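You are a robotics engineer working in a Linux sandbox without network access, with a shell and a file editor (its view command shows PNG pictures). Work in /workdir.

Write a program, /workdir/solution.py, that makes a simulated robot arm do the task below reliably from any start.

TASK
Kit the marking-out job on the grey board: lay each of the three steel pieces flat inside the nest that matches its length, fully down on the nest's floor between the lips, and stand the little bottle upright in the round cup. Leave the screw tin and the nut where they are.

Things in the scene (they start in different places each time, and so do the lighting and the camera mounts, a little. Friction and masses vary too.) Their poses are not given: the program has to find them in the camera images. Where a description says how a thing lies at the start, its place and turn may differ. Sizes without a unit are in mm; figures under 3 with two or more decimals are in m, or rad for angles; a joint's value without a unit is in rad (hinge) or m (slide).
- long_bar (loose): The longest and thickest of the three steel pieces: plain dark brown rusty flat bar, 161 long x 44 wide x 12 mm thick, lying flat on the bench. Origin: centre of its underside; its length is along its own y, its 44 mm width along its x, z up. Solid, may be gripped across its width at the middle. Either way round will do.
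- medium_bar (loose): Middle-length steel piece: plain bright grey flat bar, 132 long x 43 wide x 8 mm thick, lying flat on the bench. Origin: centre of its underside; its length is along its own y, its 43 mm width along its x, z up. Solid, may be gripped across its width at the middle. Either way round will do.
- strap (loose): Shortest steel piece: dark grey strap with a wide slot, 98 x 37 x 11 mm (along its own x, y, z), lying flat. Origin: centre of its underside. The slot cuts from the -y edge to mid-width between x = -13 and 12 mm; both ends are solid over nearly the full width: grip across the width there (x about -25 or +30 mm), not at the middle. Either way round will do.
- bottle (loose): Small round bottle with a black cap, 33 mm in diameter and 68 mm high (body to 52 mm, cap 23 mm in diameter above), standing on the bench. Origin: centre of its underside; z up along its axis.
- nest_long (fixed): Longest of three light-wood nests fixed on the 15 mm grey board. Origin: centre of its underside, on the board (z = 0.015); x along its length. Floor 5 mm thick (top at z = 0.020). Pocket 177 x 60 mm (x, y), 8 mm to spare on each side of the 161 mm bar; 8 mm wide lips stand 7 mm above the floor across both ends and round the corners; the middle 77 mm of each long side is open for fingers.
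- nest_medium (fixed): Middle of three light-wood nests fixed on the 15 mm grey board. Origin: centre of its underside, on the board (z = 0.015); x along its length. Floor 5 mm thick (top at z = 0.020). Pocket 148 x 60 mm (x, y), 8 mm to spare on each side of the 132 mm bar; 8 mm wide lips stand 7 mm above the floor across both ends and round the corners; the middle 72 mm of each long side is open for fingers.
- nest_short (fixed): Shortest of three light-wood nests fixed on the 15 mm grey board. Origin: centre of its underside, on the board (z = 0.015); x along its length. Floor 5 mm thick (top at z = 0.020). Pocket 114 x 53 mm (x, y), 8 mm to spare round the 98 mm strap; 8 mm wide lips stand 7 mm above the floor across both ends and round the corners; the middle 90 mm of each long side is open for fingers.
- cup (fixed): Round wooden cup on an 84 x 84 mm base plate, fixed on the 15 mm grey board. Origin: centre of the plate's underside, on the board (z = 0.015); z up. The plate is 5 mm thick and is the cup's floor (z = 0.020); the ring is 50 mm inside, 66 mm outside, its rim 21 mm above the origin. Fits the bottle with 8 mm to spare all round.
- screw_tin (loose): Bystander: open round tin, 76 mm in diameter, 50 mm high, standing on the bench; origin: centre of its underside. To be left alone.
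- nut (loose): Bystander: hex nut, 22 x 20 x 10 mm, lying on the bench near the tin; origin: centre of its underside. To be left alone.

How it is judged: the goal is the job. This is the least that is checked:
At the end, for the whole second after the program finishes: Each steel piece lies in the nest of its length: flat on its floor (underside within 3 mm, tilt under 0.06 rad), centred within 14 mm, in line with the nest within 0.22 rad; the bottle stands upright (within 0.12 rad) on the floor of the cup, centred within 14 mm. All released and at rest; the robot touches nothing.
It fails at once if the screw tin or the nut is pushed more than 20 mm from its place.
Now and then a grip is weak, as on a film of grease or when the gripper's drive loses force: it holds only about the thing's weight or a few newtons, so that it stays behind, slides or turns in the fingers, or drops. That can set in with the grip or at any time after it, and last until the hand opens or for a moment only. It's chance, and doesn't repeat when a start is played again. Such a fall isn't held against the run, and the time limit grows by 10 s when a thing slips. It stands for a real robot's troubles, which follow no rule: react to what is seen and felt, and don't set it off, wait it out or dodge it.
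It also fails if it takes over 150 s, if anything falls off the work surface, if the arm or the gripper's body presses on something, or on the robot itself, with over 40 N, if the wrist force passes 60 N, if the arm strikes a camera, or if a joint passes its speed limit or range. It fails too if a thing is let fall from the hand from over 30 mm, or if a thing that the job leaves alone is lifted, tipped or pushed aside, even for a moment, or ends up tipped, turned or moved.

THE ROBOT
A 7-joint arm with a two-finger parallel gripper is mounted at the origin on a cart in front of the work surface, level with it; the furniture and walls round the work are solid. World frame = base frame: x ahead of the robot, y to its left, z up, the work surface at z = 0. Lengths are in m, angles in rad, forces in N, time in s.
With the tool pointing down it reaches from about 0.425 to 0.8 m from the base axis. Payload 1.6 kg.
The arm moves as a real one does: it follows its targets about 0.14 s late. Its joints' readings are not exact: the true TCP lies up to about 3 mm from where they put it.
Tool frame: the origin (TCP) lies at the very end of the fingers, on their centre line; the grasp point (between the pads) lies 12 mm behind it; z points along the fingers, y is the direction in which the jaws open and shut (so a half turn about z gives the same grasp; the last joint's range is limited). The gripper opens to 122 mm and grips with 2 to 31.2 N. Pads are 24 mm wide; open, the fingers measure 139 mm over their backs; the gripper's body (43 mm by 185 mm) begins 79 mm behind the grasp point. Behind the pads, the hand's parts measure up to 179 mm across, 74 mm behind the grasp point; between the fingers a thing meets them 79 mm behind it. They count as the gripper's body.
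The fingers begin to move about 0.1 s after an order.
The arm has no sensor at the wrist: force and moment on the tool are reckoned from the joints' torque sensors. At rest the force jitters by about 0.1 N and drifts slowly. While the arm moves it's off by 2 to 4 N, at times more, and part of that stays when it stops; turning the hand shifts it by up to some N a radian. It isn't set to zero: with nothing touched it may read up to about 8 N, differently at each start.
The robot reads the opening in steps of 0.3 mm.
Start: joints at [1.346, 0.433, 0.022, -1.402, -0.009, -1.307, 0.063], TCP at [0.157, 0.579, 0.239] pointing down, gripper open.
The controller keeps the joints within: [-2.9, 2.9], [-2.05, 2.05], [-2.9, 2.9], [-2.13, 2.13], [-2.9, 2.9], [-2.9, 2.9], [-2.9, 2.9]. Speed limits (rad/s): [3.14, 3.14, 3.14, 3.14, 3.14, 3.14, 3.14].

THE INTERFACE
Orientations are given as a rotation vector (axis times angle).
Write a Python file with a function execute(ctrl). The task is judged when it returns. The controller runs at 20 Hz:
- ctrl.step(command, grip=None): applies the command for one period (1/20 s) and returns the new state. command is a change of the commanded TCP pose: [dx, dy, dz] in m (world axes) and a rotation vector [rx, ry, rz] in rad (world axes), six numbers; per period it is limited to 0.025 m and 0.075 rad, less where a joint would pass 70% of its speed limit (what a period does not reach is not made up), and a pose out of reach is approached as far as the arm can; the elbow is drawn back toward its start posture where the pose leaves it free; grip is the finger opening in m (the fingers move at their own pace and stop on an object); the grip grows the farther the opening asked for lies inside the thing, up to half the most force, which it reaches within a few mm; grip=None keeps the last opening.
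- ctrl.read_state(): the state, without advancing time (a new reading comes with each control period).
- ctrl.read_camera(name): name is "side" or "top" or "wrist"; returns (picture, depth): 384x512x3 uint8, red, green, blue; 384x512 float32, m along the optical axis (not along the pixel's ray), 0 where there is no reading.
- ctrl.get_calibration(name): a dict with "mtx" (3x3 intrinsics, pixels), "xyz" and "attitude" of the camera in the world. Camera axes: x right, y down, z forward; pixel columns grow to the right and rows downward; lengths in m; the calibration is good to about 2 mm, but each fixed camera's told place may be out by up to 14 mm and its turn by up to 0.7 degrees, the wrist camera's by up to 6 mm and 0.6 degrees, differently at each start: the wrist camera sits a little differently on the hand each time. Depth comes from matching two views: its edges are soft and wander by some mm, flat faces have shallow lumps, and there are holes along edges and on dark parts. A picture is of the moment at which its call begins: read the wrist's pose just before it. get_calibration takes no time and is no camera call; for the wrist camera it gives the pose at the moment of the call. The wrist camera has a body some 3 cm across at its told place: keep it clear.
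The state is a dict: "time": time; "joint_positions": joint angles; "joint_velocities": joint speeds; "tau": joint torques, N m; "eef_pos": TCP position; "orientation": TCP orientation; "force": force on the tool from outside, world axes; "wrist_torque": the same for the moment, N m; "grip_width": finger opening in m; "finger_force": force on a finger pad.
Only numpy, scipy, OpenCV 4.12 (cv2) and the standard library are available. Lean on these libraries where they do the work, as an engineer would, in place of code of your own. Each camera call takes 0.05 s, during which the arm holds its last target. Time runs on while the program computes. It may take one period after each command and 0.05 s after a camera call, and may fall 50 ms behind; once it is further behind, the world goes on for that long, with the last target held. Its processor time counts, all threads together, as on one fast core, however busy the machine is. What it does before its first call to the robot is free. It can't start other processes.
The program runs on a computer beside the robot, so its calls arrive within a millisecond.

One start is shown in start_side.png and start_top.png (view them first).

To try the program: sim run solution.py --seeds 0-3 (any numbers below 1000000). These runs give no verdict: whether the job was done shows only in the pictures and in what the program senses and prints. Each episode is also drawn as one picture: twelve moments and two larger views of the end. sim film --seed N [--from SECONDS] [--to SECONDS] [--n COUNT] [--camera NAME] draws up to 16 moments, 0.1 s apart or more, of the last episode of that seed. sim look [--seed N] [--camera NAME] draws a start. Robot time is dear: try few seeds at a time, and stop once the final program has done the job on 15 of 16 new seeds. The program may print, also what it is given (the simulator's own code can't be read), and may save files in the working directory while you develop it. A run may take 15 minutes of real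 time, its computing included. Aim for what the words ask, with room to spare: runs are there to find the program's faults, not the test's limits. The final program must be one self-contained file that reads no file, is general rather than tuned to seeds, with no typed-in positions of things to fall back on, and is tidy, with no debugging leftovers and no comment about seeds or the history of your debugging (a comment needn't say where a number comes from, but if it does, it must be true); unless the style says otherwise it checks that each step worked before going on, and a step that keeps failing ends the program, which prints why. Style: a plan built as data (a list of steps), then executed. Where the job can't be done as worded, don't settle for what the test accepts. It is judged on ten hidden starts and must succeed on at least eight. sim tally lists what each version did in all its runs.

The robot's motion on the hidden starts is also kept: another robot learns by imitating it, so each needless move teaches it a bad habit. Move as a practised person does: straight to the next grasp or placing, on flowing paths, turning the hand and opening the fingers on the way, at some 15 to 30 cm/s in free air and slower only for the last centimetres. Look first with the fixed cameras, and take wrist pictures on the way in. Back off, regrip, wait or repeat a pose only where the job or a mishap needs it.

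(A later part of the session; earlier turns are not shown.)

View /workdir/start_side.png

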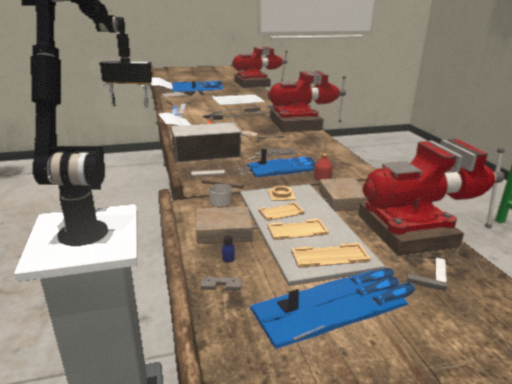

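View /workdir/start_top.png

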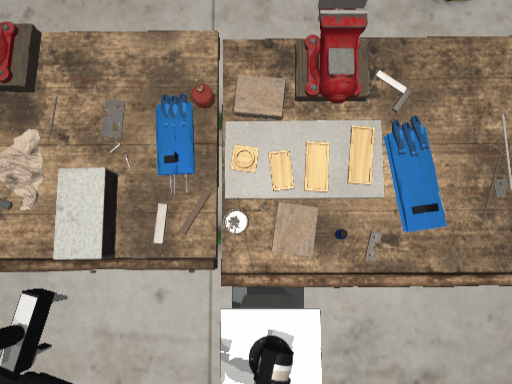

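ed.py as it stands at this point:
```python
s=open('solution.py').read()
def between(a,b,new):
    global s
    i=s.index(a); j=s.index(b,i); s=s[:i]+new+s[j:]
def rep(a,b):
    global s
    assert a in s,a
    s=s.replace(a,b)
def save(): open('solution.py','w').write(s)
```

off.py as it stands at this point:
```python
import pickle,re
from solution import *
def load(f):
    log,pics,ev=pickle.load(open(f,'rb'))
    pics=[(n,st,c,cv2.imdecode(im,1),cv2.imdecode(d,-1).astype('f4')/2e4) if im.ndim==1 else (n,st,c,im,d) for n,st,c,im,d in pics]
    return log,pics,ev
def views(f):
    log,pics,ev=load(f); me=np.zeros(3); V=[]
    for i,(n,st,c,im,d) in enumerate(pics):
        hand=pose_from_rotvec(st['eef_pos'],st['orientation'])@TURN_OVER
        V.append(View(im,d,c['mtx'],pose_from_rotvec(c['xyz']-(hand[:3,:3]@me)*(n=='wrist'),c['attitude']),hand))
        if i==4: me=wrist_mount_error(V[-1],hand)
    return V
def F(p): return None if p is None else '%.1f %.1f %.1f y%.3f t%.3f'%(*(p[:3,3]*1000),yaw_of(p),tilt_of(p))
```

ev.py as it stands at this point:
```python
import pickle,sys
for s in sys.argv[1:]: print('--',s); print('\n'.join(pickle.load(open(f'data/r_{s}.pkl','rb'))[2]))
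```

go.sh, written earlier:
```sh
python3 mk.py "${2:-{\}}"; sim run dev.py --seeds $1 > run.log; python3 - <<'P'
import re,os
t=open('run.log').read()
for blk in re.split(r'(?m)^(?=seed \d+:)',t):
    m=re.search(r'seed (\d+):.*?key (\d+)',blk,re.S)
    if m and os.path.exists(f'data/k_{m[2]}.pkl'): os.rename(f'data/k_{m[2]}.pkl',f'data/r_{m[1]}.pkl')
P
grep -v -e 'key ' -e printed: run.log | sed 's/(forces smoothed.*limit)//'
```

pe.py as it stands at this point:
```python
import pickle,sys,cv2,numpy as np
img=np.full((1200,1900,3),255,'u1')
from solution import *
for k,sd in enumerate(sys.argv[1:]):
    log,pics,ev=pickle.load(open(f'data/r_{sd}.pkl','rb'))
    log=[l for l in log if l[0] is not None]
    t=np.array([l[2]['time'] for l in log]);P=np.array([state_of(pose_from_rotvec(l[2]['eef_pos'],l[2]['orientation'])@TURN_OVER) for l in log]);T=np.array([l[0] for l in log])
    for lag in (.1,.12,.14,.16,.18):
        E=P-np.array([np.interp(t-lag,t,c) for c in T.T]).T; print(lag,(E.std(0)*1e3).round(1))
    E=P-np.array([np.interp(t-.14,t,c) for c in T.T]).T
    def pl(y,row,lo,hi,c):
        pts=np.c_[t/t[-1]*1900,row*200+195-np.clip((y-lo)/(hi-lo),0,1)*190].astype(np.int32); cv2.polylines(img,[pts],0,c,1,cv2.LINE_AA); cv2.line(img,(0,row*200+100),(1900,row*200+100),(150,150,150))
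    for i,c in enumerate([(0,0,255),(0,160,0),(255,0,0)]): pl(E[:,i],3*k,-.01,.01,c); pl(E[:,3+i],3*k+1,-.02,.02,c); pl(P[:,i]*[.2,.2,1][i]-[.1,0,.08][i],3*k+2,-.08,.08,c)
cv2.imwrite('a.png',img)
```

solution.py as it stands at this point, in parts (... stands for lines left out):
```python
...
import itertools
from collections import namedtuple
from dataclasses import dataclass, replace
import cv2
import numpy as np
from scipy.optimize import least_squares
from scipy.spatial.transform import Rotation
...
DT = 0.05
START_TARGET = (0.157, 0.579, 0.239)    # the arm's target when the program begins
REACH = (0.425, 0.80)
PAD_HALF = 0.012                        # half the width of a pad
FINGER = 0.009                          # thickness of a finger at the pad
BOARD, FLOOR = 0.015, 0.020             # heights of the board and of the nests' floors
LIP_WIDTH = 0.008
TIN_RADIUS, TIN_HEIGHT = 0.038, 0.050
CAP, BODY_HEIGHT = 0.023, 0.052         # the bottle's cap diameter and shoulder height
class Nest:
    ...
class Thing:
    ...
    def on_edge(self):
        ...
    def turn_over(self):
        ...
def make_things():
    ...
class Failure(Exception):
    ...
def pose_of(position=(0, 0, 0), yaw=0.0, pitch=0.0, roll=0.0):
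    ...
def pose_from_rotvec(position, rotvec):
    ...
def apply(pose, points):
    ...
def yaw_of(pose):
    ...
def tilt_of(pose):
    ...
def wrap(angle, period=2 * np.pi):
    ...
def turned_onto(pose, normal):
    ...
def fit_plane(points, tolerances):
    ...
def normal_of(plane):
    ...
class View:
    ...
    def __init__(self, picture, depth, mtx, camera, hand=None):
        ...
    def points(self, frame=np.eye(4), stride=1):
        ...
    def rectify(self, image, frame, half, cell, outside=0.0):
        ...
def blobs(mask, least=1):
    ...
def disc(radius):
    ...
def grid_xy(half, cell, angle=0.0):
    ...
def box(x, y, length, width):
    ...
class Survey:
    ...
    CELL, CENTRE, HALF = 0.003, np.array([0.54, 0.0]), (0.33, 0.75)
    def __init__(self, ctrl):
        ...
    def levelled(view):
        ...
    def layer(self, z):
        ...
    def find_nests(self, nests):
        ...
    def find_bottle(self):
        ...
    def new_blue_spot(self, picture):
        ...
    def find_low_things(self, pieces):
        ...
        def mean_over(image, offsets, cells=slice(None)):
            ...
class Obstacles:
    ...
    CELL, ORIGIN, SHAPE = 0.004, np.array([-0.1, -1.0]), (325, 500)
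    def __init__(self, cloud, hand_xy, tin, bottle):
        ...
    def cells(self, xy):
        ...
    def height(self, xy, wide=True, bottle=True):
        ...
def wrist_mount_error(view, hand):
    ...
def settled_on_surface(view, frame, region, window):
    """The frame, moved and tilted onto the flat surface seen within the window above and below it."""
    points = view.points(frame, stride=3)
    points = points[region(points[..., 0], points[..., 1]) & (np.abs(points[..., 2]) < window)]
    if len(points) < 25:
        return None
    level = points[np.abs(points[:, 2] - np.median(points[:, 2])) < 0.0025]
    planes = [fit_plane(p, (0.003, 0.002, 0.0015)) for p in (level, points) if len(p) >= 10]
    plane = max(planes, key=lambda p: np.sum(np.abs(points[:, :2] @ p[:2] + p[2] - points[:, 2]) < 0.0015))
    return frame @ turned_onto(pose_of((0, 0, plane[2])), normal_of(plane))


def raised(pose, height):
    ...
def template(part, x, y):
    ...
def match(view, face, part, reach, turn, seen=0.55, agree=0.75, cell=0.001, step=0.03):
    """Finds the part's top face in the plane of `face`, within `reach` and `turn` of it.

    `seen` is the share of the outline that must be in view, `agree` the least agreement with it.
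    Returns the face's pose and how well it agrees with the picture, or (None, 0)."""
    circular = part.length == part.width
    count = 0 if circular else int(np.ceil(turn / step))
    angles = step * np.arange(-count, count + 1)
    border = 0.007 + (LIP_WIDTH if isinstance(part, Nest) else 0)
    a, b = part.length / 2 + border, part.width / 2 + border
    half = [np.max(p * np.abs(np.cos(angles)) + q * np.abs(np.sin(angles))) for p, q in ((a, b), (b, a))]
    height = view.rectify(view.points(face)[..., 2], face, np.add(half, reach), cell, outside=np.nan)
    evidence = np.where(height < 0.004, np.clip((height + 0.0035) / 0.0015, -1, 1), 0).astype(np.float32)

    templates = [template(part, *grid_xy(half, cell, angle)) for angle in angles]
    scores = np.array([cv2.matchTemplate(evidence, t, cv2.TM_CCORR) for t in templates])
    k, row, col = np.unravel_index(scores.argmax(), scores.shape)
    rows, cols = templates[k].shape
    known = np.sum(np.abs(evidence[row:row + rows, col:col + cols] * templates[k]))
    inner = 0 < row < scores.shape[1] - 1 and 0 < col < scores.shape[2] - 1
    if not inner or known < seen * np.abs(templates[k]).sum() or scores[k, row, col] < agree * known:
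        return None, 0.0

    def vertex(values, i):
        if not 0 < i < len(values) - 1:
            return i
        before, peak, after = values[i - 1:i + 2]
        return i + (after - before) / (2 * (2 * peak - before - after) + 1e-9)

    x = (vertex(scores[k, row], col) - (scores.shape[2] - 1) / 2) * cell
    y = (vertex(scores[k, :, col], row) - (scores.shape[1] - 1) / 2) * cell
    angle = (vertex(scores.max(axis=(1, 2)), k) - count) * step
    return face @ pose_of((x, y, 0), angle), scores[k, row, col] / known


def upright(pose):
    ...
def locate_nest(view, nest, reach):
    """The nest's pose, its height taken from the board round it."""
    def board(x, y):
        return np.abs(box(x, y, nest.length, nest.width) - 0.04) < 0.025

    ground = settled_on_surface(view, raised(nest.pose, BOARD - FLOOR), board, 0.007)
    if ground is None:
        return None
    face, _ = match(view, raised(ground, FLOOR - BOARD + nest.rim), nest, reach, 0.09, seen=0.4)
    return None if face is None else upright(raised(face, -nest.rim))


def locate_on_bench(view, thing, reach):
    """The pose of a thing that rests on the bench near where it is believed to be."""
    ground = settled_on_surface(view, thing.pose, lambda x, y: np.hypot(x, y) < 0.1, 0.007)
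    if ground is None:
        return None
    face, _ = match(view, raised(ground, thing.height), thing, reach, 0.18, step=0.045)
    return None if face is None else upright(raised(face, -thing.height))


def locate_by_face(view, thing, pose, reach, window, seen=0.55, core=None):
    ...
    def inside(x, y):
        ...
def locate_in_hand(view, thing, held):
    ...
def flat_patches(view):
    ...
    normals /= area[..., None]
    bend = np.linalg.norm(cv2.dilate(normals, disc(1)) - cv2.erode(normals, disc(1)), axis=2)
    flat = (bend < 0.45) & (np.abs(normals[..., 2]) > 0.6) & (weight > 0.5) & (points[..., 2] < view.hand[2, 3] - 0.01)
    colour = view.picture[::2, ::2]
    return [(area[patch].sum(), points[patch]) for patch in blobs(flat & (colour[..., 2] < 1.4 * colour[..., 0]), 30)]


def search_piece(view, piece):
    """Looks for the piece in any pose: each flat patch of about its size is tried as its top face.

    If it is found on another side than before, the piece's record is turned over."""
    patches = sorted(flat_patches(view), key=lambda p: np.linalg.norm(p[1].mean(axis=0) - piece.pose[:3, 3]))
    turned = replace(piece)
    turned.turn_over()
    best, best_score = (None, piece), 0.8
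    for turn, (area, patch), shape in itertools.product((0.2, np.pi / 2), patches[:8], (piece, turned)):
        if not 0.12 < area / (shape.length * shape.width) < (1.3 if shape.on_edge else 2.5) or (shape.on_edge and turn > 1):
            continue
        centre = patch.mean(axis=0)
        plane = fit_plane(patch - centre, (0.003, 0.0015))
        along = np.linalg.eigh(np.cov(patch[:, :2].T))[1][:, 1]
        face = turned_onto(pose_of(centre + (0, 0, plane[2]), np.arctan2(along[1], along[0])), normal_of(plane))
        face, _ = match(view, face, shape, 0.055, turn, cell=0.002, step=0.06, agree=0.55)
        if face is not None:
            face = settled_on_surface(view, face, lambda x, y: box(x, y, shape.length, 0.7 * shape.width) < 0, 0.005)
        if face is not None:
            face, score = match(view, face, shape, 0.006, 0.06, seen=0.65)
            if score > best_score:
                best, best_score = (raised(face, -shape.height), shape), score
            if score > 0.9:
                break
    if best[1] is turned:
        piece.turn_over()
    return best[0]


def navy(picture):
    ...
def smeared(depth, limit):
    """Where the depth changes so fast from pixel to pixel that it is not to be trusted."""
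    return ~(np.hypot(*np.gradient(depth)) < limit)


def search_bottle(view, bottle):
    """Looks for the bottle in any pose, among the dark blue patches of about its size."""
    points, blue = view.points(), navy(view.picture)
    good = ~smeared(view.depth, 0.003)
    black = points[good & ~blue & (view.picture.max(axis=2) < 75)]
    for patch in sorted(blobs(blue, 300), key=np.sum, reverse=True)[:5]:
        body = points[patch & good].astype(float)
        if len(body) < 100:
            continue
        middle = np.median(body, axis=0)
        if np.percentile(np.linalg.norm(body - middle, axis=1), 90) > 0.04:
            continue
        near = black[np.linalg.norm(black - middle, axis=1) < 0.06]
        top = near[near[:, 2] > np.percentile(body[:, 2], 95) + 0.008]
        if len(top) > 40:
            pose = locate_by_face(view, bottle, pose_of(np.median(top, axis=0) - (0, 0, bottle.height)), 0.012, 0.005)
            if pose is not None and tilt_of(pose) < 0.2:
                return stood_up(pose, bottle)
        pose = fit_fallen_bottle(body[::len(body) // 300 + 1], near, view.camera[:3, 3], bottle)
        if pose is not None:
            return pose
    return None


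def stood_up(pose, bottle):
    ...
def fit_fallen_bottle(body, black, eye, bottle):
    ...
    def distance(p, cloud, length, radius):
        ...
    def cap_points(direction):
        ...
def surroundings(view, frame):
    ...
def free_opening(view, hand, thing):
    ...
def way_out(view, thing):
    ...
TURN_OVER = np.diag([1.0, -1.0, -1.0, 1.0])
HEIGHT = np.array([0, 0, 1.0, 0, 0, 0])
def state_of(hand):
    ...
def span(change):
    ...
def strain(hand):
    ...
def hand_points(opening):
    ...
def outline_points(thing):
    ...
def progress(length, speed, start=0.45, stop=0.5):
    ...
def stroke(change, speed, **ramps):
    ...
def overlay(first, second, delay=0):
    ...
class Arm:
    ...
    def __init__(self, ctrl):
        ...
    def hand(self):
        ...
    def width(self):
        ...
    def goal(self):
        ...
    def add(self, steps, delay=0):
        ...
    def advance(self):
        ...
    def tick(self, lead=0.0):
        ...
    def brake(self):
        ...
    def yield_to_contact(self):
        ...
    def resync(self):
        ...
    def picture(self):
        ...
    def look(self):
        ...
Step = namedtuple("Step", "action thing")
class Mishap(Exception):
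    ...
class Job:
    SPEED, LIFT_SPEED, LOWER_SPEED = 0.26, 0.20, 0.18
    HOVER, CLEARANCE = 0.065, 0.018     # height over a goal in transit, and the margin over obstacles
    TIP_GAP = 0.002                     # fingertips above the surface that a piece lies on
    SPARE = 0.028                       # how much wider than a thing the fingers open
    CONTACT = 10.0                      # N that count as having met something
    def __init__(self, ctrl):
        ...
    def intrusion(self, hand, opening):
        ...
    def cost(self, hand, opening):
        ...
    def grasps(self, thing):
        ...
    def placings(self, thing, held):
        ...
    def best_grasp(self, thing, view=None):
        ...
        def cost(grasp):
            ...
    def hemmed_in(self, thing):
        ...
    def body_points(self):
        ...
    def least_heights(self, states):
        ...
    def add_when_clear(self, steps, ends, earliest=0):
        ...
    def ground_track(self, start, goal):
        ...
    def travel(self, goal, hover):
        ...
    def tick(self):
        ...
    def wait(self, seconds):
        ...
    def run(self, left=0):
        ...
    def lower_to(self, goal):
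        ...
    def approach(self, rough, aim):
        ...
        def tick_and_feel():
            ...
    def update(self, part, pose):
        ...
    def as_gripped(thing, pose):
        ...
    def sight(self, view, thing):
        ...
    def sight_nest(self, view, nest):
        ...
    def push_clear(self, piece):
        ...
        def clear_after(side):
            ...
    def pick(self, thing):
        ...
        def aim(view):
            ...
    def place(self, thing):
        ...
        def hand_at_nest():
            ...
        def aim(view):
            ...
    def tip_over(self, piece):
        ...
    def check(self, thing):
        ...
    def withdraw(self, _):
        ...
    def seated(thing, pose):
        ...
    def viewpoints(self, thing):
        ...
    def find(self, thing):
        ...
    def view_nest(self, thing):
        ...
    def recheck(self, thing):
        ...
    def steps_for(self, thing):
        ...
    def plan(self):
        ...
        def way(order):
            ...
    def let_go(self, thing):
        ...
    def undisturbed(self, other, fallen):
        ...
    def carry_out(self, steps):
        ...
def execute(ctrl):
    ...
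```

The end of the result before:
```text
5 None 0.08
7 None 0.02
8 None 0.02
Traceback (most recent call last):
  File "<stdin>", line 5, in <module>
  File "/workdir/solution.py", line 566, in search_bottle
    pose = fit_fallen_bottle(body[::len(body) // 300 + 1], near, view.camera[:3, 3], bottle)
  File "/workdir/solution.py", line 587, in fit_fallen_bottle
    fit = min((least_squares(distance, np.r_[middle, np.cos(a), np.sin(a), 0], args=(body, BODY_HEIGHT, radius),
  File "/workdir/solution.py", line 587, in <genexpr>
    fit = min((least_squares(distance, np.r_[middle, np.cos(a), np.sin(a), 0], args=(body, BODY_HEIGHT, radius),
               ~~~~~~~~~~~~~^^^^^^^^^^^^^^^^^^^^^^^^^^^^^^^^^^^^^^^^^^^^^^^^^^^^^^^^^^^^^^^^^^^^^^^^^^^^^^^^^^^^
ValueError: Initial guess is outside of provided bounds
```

```bash
cd /workdir; python3 - <<'E'
from ed import *
rep("return ~(np.hypot(*np.gradient(depth)) < limit)","return ~(np.hypot(*np.gradient(depth)) < limit) | np.isnan(depth)")
save()
E
cat > t5.py <<'E'
from off import *
import time,glob,sys
V=views('data/old0.pkl'); b=make_things()[3]
for i in (5,7,8,9,10,11,12,18,19,20,21,22,23,24):
    t=time.time(); p=search_bottle(V[i],b); print(i,F(p),round(time.time()-t,2))
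for sd in sys.argv[1:]:
  V=views(f'data/r_{sd}.pkl')
  for i in range(5,len(V)):
    out=[];t=time.time()
    for th in make_things():
        th.pose=V[i].hand; p=(search_bottle if th.round else search_piece)(V[i],th)
        if p is not None: out.append((th.name+'*'*th.on_edge,F(p)))
    print(sd,i,round(time.time()-t,1),out)
E
python3 t5.py 3 9
```

```text
5 485.7 415.4 2.1 y-0.000 t0.000 0.05
7 None 0.02
8 None 0.01
9 676.3 233.8 18.6 y1.555 t1.610 0.05
10 676.3 234.1 18.4 y1.467 t1.597 0.04
11 677.8 233.9 19.7 y1.494 t1.604 0.04
12 677.4 234.7 20.6 y1.437 t1.608 0.06
18 689.7 -166.2 22.9 y0.000 t0.000 0.02
19 688.9 -166.1 22.7 y-0.000 t0.000 0.05
20 690.3 -163.7 18.6 y-0.002 t0.157 0.05
21 687.1 -165.9 21.4 y0.000 t0.000 0.02
22 687.7 -166.1 21.2 y-0.000 t0.000 0.02
23 None 0.02
24 690.3 -165.9 23.0 y-0.000 t0.000 0.02
3 5 2.5 [('long bar', '473.1 239.0 0.4 y-2.909 t0.014')]
3 6 1.3 [('long bar', '473.6 238.2 1.1 y-2.907 t0.009')]
3 7 1.9 []
3 8 2.9 []
3 9 0.0 []
3 10 0.6 [('strap', '367.1 -373.7 0.9 y-3.088 t0.002')]
3 11 1.0 [('strap', '367.2 -374.5 1.1 y-3.087 t0.007'), ('bottle', '313.9 -284.6 1.6 y0.000 t0.000')]
3 12 2.9 []
3 13 3.6 []
3 14 0.6 []
3 15 0.8 [('bottle', '314.1 -282.9 1.1 y0.000 t0.000')]
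3 16 0.7 [('bottle', '313.3 -283.1 0.9 y0.000 t0.000')]
3 17 1.2 [('long bar', '613.0 -54.1 20.7 y-3.106 t0.004'), ('medium bar', '629.7 -31.1 12.7 y-3.112 t0.017'), ('strap', '619.8 -33.2 9.8 y-3.115 t0.005'), ('bottle', '586.8 25.3 84.9 y0.000 t0.000')]
3 18 0.8 [('long bar*', '613.6 -50.6 11.6 y-3.094 t0.076'), ('medium bar', '622.8 -31.6 12.8 y-3.109 t0.010'), ('strap', '606.2 -33.3 9.8 y-3.109 t0.004'), ('bottle', '629.3 77.4 73.1 y-0.000 t0.000')]
3 19 2.2 [('bottle', '635.0 80.5 21.7 y-0.000 t0.000')]
3 20 0.5 [('medium bar', '487.5 426.2 1.7 y-3.134 t0.008'), ('strap', '503.0 426.3 -1.2 y3.127 t0.011')]
3 21 0.5 [('medium bar', '487.5 426.3 1.4 y3.139 t0.009')]
3 22 0.0 []
3 23 0.0 []
3 24 0.7 [('long bar', '614.7 -55.0 22.0 y-3.103 t0.009'), ('medium bar', '638.1 -77.6 13.8 y-3.121 t0.006'), ('strap', '654.2 -75.7 10.8 y-3.124 t0.004')]
3 25 1.4 [('medium bar', '636.7 -77.9 14.4 y-3.110 t0.002'), ('strap', '619.6 -77.7 11.4 y-3.106 t0.003')]
3 26 0.7 []
9 5 3.3 [('long bar', '298.5 262.5 32.3 y1.596 t0.077'), ('medium bar', '293.6 382.9 34.5 y1.574 t0.057'), ('strap', '355.2 145.5 -10.0 y-3.138 t0.015'), ('bottle', '385.1 253.1 1.5 y-0.000 t0.000')]
9 6 2.3 [('medium bar', '489.7 303.2 2.8 y-3.038 t0.006'), ('strap', '474.7 302.6 -0.3 y-3.058 t0.006'), ('bottle', '386.2 252.6 1.7 y0.000 t0.000')]
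9 7 2.8 [('bottle', '589.2 -99.6 79.1 y-0.012 t0.225')]
9 8 2.7 [('medium bar', '605.8 -279.9 14.5 y2.994 t0.010'), ('bottle', '581.9 -176.8 73.2 y-0.000 t0.000')]
9 9 3.2 [('bottle', '584.5 -182.1 22.3 y0.000 t0.000')]
9 10 1.9 []
9 11 0.8 [('long bar', '387.8 -354.1 2.2 y2.884 t0.010'), ('medium bar', '521.2 -208.6 9.5 y1.568 t0.013'), ('strap', '427.7 -132.9 35.7 y2.991 t0.007')]
9 12 1.6 [('long bar', '388.1 -354.6 2.4 y2.883 t0.007'), ('medium bar', '326.8 -372.4 -6.0 y2.934 t0.008'), ('strap', '381.5 -241.1 2.0 y2.724 t0.008')]
9 13 1.4 [('long bar', '388.0 -354.5 2.4 y2.884 t0.010'), ('medium bar', '326.9 -372.5 -5.9 y2.936 t0.006'), ('strap', '381.7 -241.4 2.0 y2.732 t0.009')]
9 14 1.4 [('long bar', '387.7 -354.4 2.4 y2.884 t0.008'), ('strap', '381.4 -241.1 2.0 y2.731 t0.010')]
9 15 1.0 [('long bar', '387.6 -354.2 2.2 y2.880 t0.013'), ('medium bar', '520.7 -210.6 9.6 y1.561 t0.006'), ('strap', '381.7 -241.2 1.8 y2.734 t0.008')]
9 16 1.8 [('bottle', '584.1 -184.9 22.0 y0.000 t0.000')]
9 17 2.7 []
9 18 0.7 []
9 19 1.5 [('long bar', '389.4 -355.2 2.0 y2.878 t0.010')]
9 20 0.9 [('long bar', '387.9 -355.6 2.2 y2.878 t0.009')]
9 21 2.5 [('strap', '525.5 -84.2 6.2 y1.555 t0.004')]
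9 22 1.6 [('medium bar', '644.7 110.8 14.7 y-3.117 t0.007'), ('strap', '660.1 113.3 11.8 y-3.035 t0.008')]
9 23 1.4 []
9 24 2.6 []
9 25 0.6 []
9 26 0.6 []
9 27 1.0 [('long bar', '622.2 86.8 22.5 y-3.035 t0.008'), ('medium bar', '645.5 66.9 14.8 y-3.036 t0.007'), ('strap', '630.3 67.3 11.7 y-3.036 t0.009')]
9 28 1.7 [('medium bar', '631.7 65.1 14.5 y-3.037 t0.011')]
9 29 0.0 []
```

```bash
cd /workdir; python3 - <<'E'
from ed import *
between("def search_piece","def navy",'''def stands_out(view, face, piece):
    """Whether the face is filled, ends at all four sides, and has lower ground round most of it."""
    half = (piece.length / 2 + 0.008, piece.width / 2 + 0.008)
    height = view.rectify(view.points(face)[..., 2], face, half, 0.001, outside=np.nan)
    x, y = grid_xy(half, 0.001)
    level, lower = np.abs(height) < 0.002, height < -0.002
    distance = box(x, y, piece.length, piece.width)
    ring, solid = distance > 0.004, np.abs(x) > piece.slot / 2
    sides = [ring & (sign * along > size / 2) & (np.abs(across) < other / 2) for sign in (-1, 1)
             for along, across, size, other in ((x, y, piece.length, piece.width), (y, x, piece.width, piece.length))]
    ends = [(distance < -0.002) & (sign * x > piece.length / 2 - 0.012) for sign in (-1, 1)]
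    return (level[(distance < -0.002) & solid].mean() > 0.75 and lower[ring].mean() > 0.5
            and all(level[side].mean() < 0.6 for side in sides) and all(lower[end].mean() < 0.3 for end in ends))


def search_piece(view, piece):
    """Looks for the piece in any pose: each flat patch of about its size is tried as its top face.

    If it is found on another side than before, the piece's record is turned over."""
    turned = replace(piece)
    turned.turn_over()
    for area, patch in sorted(flat_patches(view), key=lambda p: np.linalg.norm(p[1].mean(axis=0) - piece.pose[:3, 3])):
        centre = patch.mean(axis=0)
        plane = fit_plane(patch - centre, (0.003, 0.0015))
        _, (a, b), angle = cv2.minAreaRect(np.ascontiguousarray(patch[:, :2], dtype=np.float32))
        guess = pose_of(centre + (0, 0, plane[2]), np.radians(angle if a > b else angle + 90))
        for shape in (piece, turned):
            if area < 0.12 * shape.length * shape.width or max(a, b) > shape.length + 0.02 or min(a, b) > shape.width + 0.03:
                continue
            turn = 0.25 if max(a, b) > 2.5 * min(a, b) or shape.on_edge else np.pi / 2
            face, _ = match(view, turned_onto(guess, normal_of(plane)), shape, 0.05, turn, agree=0.55, cell=0.002, step=0.06)
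            pose = face if face is None else locate_by_face(view, shape, raised(face, -shape.height), 0.006, 0.005)
            if pose is not None and stands_out(view, raised(pose, shape.height), shape):
                if shape is turned:
                    piece.turn_over()
                return pose
    return None


''')
# match no longer needs to hand back its score
rep("    Returns the face's pose and how well it agrees with the picture, or (None, 0).","    Returns the face's pose, or None.")
rep("        return None, 0.0\n","        return None\n"); rep("angle), scores[k, row, col] / known","angle)")
import ed; ed.s=ed.s.replace("face, _ = match","face = match")
rep("tilt_of(pose) < 0.2:\n                return stood_up","tilt_of(pose) < 0.2:\n                return stood_up")
save()
E
python3 t5.py 3 9 | tail -n +15 | sed 's/ t0[.0-9]*//g'
```

```text
3 5 0.9 [('long bar', '473.1 238.9 0.4 y0.233')]
3 6 0.5 [('long bar', '473.6 238.2 1.1 y0.235')]
3 7 2.7 []
3 8 1.7 []
3 9 0.0 []
3 10 0.2 [('strap', '367.0 -373.8 0.9 y0.060')]
3 11 0.7 [('strap', '367.2 -374.5 1.1 y0.055'), ('bottle', '313.9 -284.6 1.6 y0.000')]
3 12 2.5 []
3 13 3.7 []
3 14 0.2 []
3 15 0.8 [('bottle', '314.1 -282.9 1.1 y0.000')]
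3 16 0.2 [('bottle', '313.3 -283.1 0.9 y0.000')]
3 17 1.8 [('long bar', '613.0 -54.1 20.7 y0.036'), ('bottle', '586.8 25.3 84.9 y0.000')]
3 18 2.2 [('long bar*', '613.6 -50.5 11.6 y0.053'), ('bottle', '629.3 77.4 73.1 y-0.000')]
3 19 2.7 [('bottle', '635.0 80.5 21.7 y-0.000')]
3 20 0.1 []
3 21 0.2 [('medium bar', '487.5 426.3 1.4 y-0.002')]
3 22 0.1 []
3 23 0.1 []
3 24 0.4 [('long bar', '614.7 -55.0 22.0 y0.039')]
3 25 1.1 []
3 26 0.2 []
9 5 0.9 [('bottle', '385.1 253.1 1.5 y-0.000')]
9 6 0.6 [('medium bar', '489.5 303.3 2.8 y0.102'), ('strap', '474.6 302.7 -0.3 y0.089'), ('bottle', '386.2 252.6 1.7 y0.000')]
9 7 2.7 [('bottle', '589.2 -99.6 79.1 y-0.012')]
9 8 2.2 [('long bar*', '469.2 -104.6 26.5 y1.450'), ('bottle', '581.9 -176.8 73.2 y-0.000')]
9 9 1.7 [('bottle', '584.5 -182.1 22.3 y0.000')]
9 10 0.5 []
9 11 0.7 []
9 12 0.4 [('long bar', '388.1 -354.6 2.4 y2.883'), ('strap', '381.5 -241.1 2.0 y2.734')]
9 13 0.4 [('long bar', '388.0 -354.5 2.4 y2.883'), ('strap', '381.7 -241.4 2.0 y2.735')]
9 14 0.6 [('long bar', '387.8 -354.4 2.5 y2.884'), ('strap', '381.4 -241.1 2.0 y2.729')]
9 15 0.9 [('strap', '381.7 -241.1 1.9 y2.722')]
9 16 1.0 [('bottle', '584.1 -184.9 22.0 y0.000')]
9 17 1.3 []
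9 18 0.2 []
9 19 0.4 [('long bar', '389.4 -355.2 2.0 y2.878')]
9 20 0.2 [('long bar', '388.0 -355.6 2.2 y2.879')]
9 21 0.4 []
9 22 0.8 []
9 23 0.6 []
9 24 0.3 []
9 25 0.2 []
9 26 0.2 []
9 27 0.5 [('long bar', '622.3 86.8 22.5 y0.106')]
9 28 1.8 [('long bar', '623.2 85.4 22.4 y0.097')]
9 29 0.0 []
```

```bash
cd /workdir; python3 - <<'E'
from ed import *
rep("            and all(level[side].mean() < 0.6 for side in sides) and all(lower[end].mean() < 0.3 for end in ends))",
"            and all((level | np.isnan(height))[side].mean() < 0.6 for side in sides)\n            and all(lower[end].mean() < 0.3 for end in ends))")
save()
E
bash go.sh 0,2,4,5 "{'bottle':(1.3,.004,4),'strap':(1.0,.004,4),'long bar':(1.2,.004,4),'medium bar':(1.0,.004,4)}"; python3 ev.py 0 2 4 5| grep -v -e 'way_out' -e locate_
```

```text
seed 0: ran (52.14 s, 1.34 s of it while the program computed)
  peaks : {'wrist_N': 9.0, 'joint_speed': 0.41}
    place bottle: it slipped from the fingers
    bottle in nest: -0.9 3.7 -0.4 y0.353 t0.000
    place strap: it slipped from the fingers
    place strap: it slipped from the fingers
    strap in nest: -0.1 1.5 0.0 y-3.122 t0.006
    place long bar: it slipped from the fingers
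    place long bar: it slipped from the fingers
    long bar in nest: -0.0 0.4 0.0 y-3.123 t0.013
    place medium bar: it slipped from the fingers
    medium bar in nest: 1.3 0.7 0.1 y0.014 t0.005
    Done: all three pieces lie in their nests and the bottle stands in the cup.
seed 2: ran (44.25 s, 2.85 s of it while the program computed)
  peaks : {'wrist_N': 3.39, 'joint_speed': 0.28}
    place bottle: it slipped from the fingers
    bottle in nest: -0.2 0.6 -0.1 y0.004 t0.000
    place strap: it slipped from the fingers
    strap in nest: 0.8 3.5 -0.1 y0.013 t0.008
    place medium bar: it slipped from the fingers
    Stopped: the medium bar is nowhere to be seen
seed 4: ran (36.58 s, 4.88 s of it while the program computed)
  peaks : {'wrist_N': 15.82, 'joint_speed': 0.69}
    place long bar: it slipped from the fingers
    pick long bar: the hand met something on the way down
    Stopped: the long bar is nowhere to be seen
seed 5: ran (53.51 s, 3.21 s of it while the program computed)
  peaks : {'wrist_N': 24.08, 'joint_speed': 0.55}
    place bottle: it slipped from the fingers
    pick bottle: the hand met something on the way down
    bottle in nest: 0.0 -8.9 -3.0 y-0.693 t0.000
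    check bottle: it is not seen to lie properly in its nest
    place long bar: it slipped from the fingers
    long bar in nest: 1.1 0.0 0.0 y-3.107 t0.001
    place medium bar: it slipped from the fingers
    Stopped: the medium bar is nowhere to be seen
seed 0 drawn, picture: /workdir/pics/film_53_0.png
seed 2 drawn, picture: /workdir/pics/film_53_2.png
seed 4 drawn, picture: /workdir/pics/film_53_4.png
seed 5 drawn, picture: /workdir/pics/film_53_5.png
4 run
-- 0
0.25 #4   wrist_mount_error  [-0.004  -0.0025  0.0004]
0.57 #4 pick bottle 502.5 408.1 0.0 y0.000 t0.000
3.37 #6   rest 0.7
3.67 #6   width 0.0322 held -0.8 0.0 -24.7 y-1.399 t0.001
3.67 #6 place bottle 686.5 -165.7 20.0 y-0.142 t0.000
4.97 INJECT
5.42 #6 MISHAP it slipped from the fingers
5.42 #6 find bottle 591.1 100.3 90.0 y-0.642 t0.002
7.02 #7   search_bottle bottle 554.4 198.6 20.0 y-1.003 t1.594
7.22 #8   search_bottle bottle 554.4 198.7 19.8 y-0.998 t1.591
7.22 #8 view_nest bottle 554.4 198.7 19.8 y-0.998 t1.591
8.92 #9 pick bottle 554.4 198.7 19.8 y-0.998 t1.591
12.02 #11   rest 1.4
12.22 #11   width 0.0325 held -29.3 0.0 -8.8 y-0.926 t1.018
12.22 #11 place bottle 697.0 -169.0 22.8 y-0.142 t0.000
15.97 #13   rest 1.2
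16.12 #13 check bottle 697.3 -167.7 24.8 y0.211 t0.003
16.22 #14 pick strap 384.6 -378.3 0.0 y0.000 t0.000
19.72 #16   rest 0.8
20.02 #16   width 0.0345 held 25.1 0.0 -0.7 y-0.001 t0.001
20.02 #16 place strap 595.9 -268.8 20.0 y-0.185 t0.000
20.82 #16 MISHAP it slipped from the fingers
20.82 #16 find strap 435.2 -358.4 72.9 y-0.040 t0.003
21.67 #17   search_piece strap 436.4 -343.6 2.6 y2.674 t0.009
21.67 #17 pick strap 436.5 -343.7 2.6 y2.674 t0.000
23.27 #19   rest 0.9
23.57 #19   width 0.0345 held 25.1 0.0 -1.3 y3.141 t0.000
23.57 #19 place strap 598.5 -271.4 23.1 y-0.182 t0.000
24.68 INJECT
25.12 #21 MISHAP it slipped from the fingers
25.12 #21 find strap 598.1 -271.3 63.6 y2.960 t0.002
26.23 #22   search_piece strap 577.0 -274.3 26.7 y2.925 t0.087
26.28 #22 pick strap 577.0 -274.4 26.7 y2.925 t0.087
27.38 #24   rest 0.5
27.68 #24   width 0.0345 held 25.0 0.0 -1.8 y3.141 t0.001
27.68 #24 place strap 598.9 -270.2 22.8 y-0.178 t0.000
28.88 #26   rest 1.3
29.03 #26 check strap 599.4 -268.3 24.1 y2.968 t0.001
29.13 #27 pick long bar 373.9 -255.1 0.0 y-0.349 t0.000
31.13 #29   rest 1.0
31.43 #29   width 0.0198 held -0.2 0.0 -1.7 y-0.003 t0.001
31.43 #29 place long bar 629.2 -44.1 20.0 y-0.184 t0.000
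31.83 #29 MISHAP it slipped from the fingers
31.83 #29 find long bar 368.1 -252.0 18.4 y-0.384 t0.018
32.78 #30   search_piece long bar 370.7 -251.2 2.2 y2.765 t0.011
32.78 #30 pick long bar 370.7 -251.3 2.2 y2.765 t0.000
33.97 #32   rest 1.4
34.27 #32   width 0.0198 held -0.2 0.0 -1.8 y-3.141 t0.001
34.27 #32 place long bar 629.2 -44.1 20.0 y-0.184 t0.000
35.47 INJECT
35.87 #32 MISHAP it slipped from the fingers
35.87 #32 find long bar 566.3 -96.5 85.5 y2.907 t0.001
36.82 #33   search_piece long bar 544.2 -121.8 33.4 y2.912 t0.206
36.82 #33 pick long bar 544.2 -121.8 33.4 y2.912 t0.206
38.34 #35   rest 0.8
38.64 #35   width 0.0198 held -0.3 0.0 -1.8 y3.140 t0.001
38.64 #35 place long bar 630.5 -43.4 23.1 y-0.171 t0.000
40.34 #37   rest 1.0
40.49 #37 check long bar 629.6 -43.1 23.8 y2.975 t0.001
40.59 #38 pick medium bar 488.1 218.8 0.0 y-0.262 t0.000
43.34 #41   rest 0.7
43.64 #41   width 0.0297 held 1.2 0.0 -1.5 y-0.002 t0.002
43.64 #41 place medium bar 658.4 89.7 20.0 y0.070 t0.000
44.69 INJECT
45.14 #42 MISHAP it slipped from the fingers
45.14 #42 find medium bar 651.8 89.9 79.5 y0.049 t0.006
46.14 #43   search_piece medium bar 626.6 108.5 28.4 y0.075 t0.117
46.14 #43 pick medium bar 626.6 108.1 28.3 y0.075 t0.065
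47.24 #45   rest 0.9
47.54 #45   width 0.0297 held -0.3 0.0 -1.8 y0.001 t0.001
47.54 #45 place medium bar 657.2 92.0 22.8 y0.087 t0.000
49.04 #47   rest 1.4
49.19 #47 check medium bar 658.6 91.7 24.1 y0.088 t0.003
-- 2
0.25 #4   wrist_mount_error  [-0.0054 -0.0013 -0.0006]
0.51 #4 pick bottle 375.9 207.3 0.0 y0.000 t0.000
3.31 #6   rest 1.4
3.61 #6   width 0.0325 held -0.1 0.0 -24.7 y-0.351 t0.000
3.61 #6 place bottle 637.7 62.6 20.0 y0.000 t0.000
4.96 INJECT
5.56 #8 MISHAP it slipped from the fingers
5.56 #8 find bottle 638.0 65.1 61.1 y-0.343 t0.002
6.91 #9   search_bottle bottle 556.3 123.2 15.8 y-0.000 t0.000
7.11 #10   search_bottle bottle 556.8 122.9 15.8 y-0.000 t0.000
7.11 #10 pick bottle 556.8 122.9 15.8 y-0.000 t0.000
8.77 #12   rest 0.9
9.07 #12   width 0.0322 held -0.1 0.0 -24.3 y-0.002 t0.000
9.07 #12 place bottle 639.1 62.7 21.0 y-0.000 t0.000
10.72 #14   rest 0.9
10.87 #14 check bottle 638.9 63.5 22.2 y0.004 t0.001
10.97 #15 pick strap 455.1 286.5 0.0 y-0.611 t0.000
13.87 #17   rest 1.1
14.17 #17   width 0.0345 held 24.9 0.0 -1.5 y-0.001 t0.001
14.17 #17 place strap 632.9 -271.4 20.0 y-0.142 t0.000
15.22 INJECT
15.62 #17 MISHAP it slipped from the fingers
15.62 #17 find strap 546.8 80.2 87.4 y-0.451 t0.007
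16.52 #18   search_piece strap 517.7 100.1 16.0 y-0.004 t0.016
16.52 #18 pick strap 517.7 100.2 16.0 y-0.004 t0.000
18.07 #20   rest 0.9
18.37 #20   width 0.0345 held 25.1 0.0 -1.6 y-0.003 t0.000
18.37 #20 place strap 632.9 -271.4 20.0 y-0.142 t0.000
21.38 #22   rest 1.2
21.53 #22 check strap 636.7 -268.8 22.6 y-0.124 t0.001
21.63 #23 pick medium bar 358.9 -319.9 0.0 y0.087 t0.000
23.99 #25   rest 0.7
24.29 #25   width 0.0297 held 1.4 0.0 -1.6 y0.001 t0.001
24.29 #25 place medium bar 655.1 -167.8 20.0 y-0.165 t0.000
25.34 INJECT
25.74 #25 MISHAP it slipped from the fingers
25.74 #25 find medium bar 570.8 -212.7 86.2 y-0.087 t0.002
27.30 #26   search_piece medium bar None
28.86 #27   search_piece medium bar None
30.62 #28   search_piece medium bar None
32.68 #29   search_piece medium bar None
34.79 #30   search_piece medium bar None
36.66 #31   search_piece medium bar None
39.16 #32   search_piece medium bar None
42.73 #33   search_piece medium bar None
-- 4
0.25 #4   wrist_mount_error  [ 0.0004 -0.0006 -0.0044]
0.57 #4 pick long bar 456.0 348.0 0.0 y-0.175 t0.000
3.28 #6   rest 0.7
3.58 #6   width 0.0198 held -0.6 0.0 -0.8 y-0.002 t0.002
3.58 #6 place long bar 609.8 77.6 20.0 y-0.154 t0.000
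4.83 INJECT
5.23 #6 MISHAP it slipped from the fingers
5.23 #6 find long bar 569.8 144.2 93.0 y-0.158 t0.007
6.30 #7   search_piece long bar None
7.95 #8   search_piece long bar None
9.76 #9   search_piece long bar None
11.68 #10   search_piece long bar 250.9 79.0 38.1 y1.580 t0.138
11.73 #10 pick long bar 251.7 79.1 38.0 y1.580 t0.000
14.71 #12   rest 15.6
14.71 #12 MISHAP the hand met something on the way down
14.71 #12   width 0.0258 held -0.6 0.0 -0.8 y-0.002 t0.002
14.96 #12 find long bar 251.7 79.1 38.0 y1.580 t0.000
17.48 #13   search_piece long bar None
19.05 #14   search_piece long bar None
20.80 #15   search_piece long bar None
22.01 #16   search_piece long bar None
25.39 #17   search_piece long bar None
27.91 #18   search_piece long bar None
30.47 #19   search_piece long bar None
34.92 #20   search_piece long bar None
-- 5
0.32 #4   wrist_mount_error  [ 0.0034 -0.0019 -0.0024]
0.53 #4 pick bottle 396.9 402.6 0.0 y0.000 t0.000
2.83 #6   rest 1.0
3.12 #6   width 0.0322 held -0.4 0.0 -24.7 y-1.399 t0.001
3.12 #6 place bottle 602.5 -154.4 20.0 y0.111 t0.000
4.47 INJECT
4.92 #6 MISHAP it slipped from the fingers
4.92 #6 find bottle 519.7 102.1 90.4 y-0.704 t0.005
6.53 #7   search_bottle bottle 479.6 128.9 18.4 y0.524 t1.604
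6.72 #8   search_bottle bottle 480.0 128.9 18.3 y0.540 t1.593
6.72 #8 view_nest bottle 480.0 128.9 18.3 y0.540 t1.593
8.38 #9 pick bottle 480.0 128.9 18.3 y0.540 t1.593
10.48 #11   rest 42.3
10.48 #11 MISHAP the hand met something on the way down
10.48 #11   width 0.0581 held -0.4 0.0 -24.7 y-1.399 t0.001
10.73 #11 find bottle 480.0 128.9 18.3 y0.540 t1.593
12.57 #12   search_bottle bottle 478.5 130.3 18.2 y0.514 t1.602
12.77 #13   search_bottle bottle 479.0 129.9 18.0 y0.522 t1.586
12.77 #13 pick bottle 479.0 129.9 18.0 y0.522 t1.586
14.88 #15   rest 0.9
15.18 #15   width 0.0322 held 32.8 0.0 -10.3 y1.287 t1.031
15.18 #15 place bottle 612.4 -157.1 21.8 y0.111 t0.000
19.23 #17   rest 1.4
19.38 #17 check bottle 613.8 -159.2 24.2 y-0.582 t0.005
19.48 #18 MISHAP it is not seen to lie properly in its nest
19.73 #18 find bottle 612.8 -169.9 19.7 y-0.582 t0.000
22.18 #19   search_bottle bottle 612.5 -159.3 21.9 y-0.000 t0.000
22.38 #20   search_bottle bottle 612.3 -159.7 21.8 y-0.000 t0.000
22.38 #20 pick long bar 392.9 -236.4 0.0 y-0.349 t0.000
24.78 #22   rest 1.0
25.08 #22   width 0.0198 held 1.5 0.0 -1.1 y-0.003 t0.002
25.08 #22 place long bar 644.6 -301.5 20.0 y-0.091 t0.000
26.33 INJECT
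26.78 #23 MISHAP it slipped from the fingers
26.78 #23 find long bar 633.9 -303.3 79.0 y-0.105 t0.006
27.78 #24   search_piece long bar 603.7 -295.0 26.6 y3.012 t0.057
27.83 #24 pick long bar 603.8 -295.0 26.6 y3.012 t0.057
28.88 #26   rest 1.1
29.18 #26   width 0.0198 held -1.7 0.0 -2.3 y3.130 t0.004
29.18 #26 place long bar 648.4 -302.7 22.1 y-0.081 t0.000
30.43 #28   rest 1.0
30.58 #28 check long bar 649.2 -301.0 23.1 y3.066 t0.002
30.68 #29 pick medium bar 388.0 -350.4 0.0 y0.087 t0.000
32.93 #31   rest 0.9
33.23 #31   width 0.0297 held 0.3 0.0 -1.6 y-0.002 t0.000
33.23 #31 place medium bar 642.0 -46.0 20.0 y-0.165 t0.000
34.28 INJECT
34.68 #31 MISHAP it slipped from the fingers
34.68 #31 find medium bar 529.1 -183.7 110.6 y-0.044 t0.003
36.54 #32   search_piece medium bar None
37.94 #33   search_piece medium bar None
39.96 #34   search_piece medium bar None
41.76 #35   search_piece medium bar None
43.76 #36   search_piece medium bar None
45.81 #37   search_piece medium bar None
48.24 #38   search_piece medium bar None
51.87 #39   search_piece medium bar None
```

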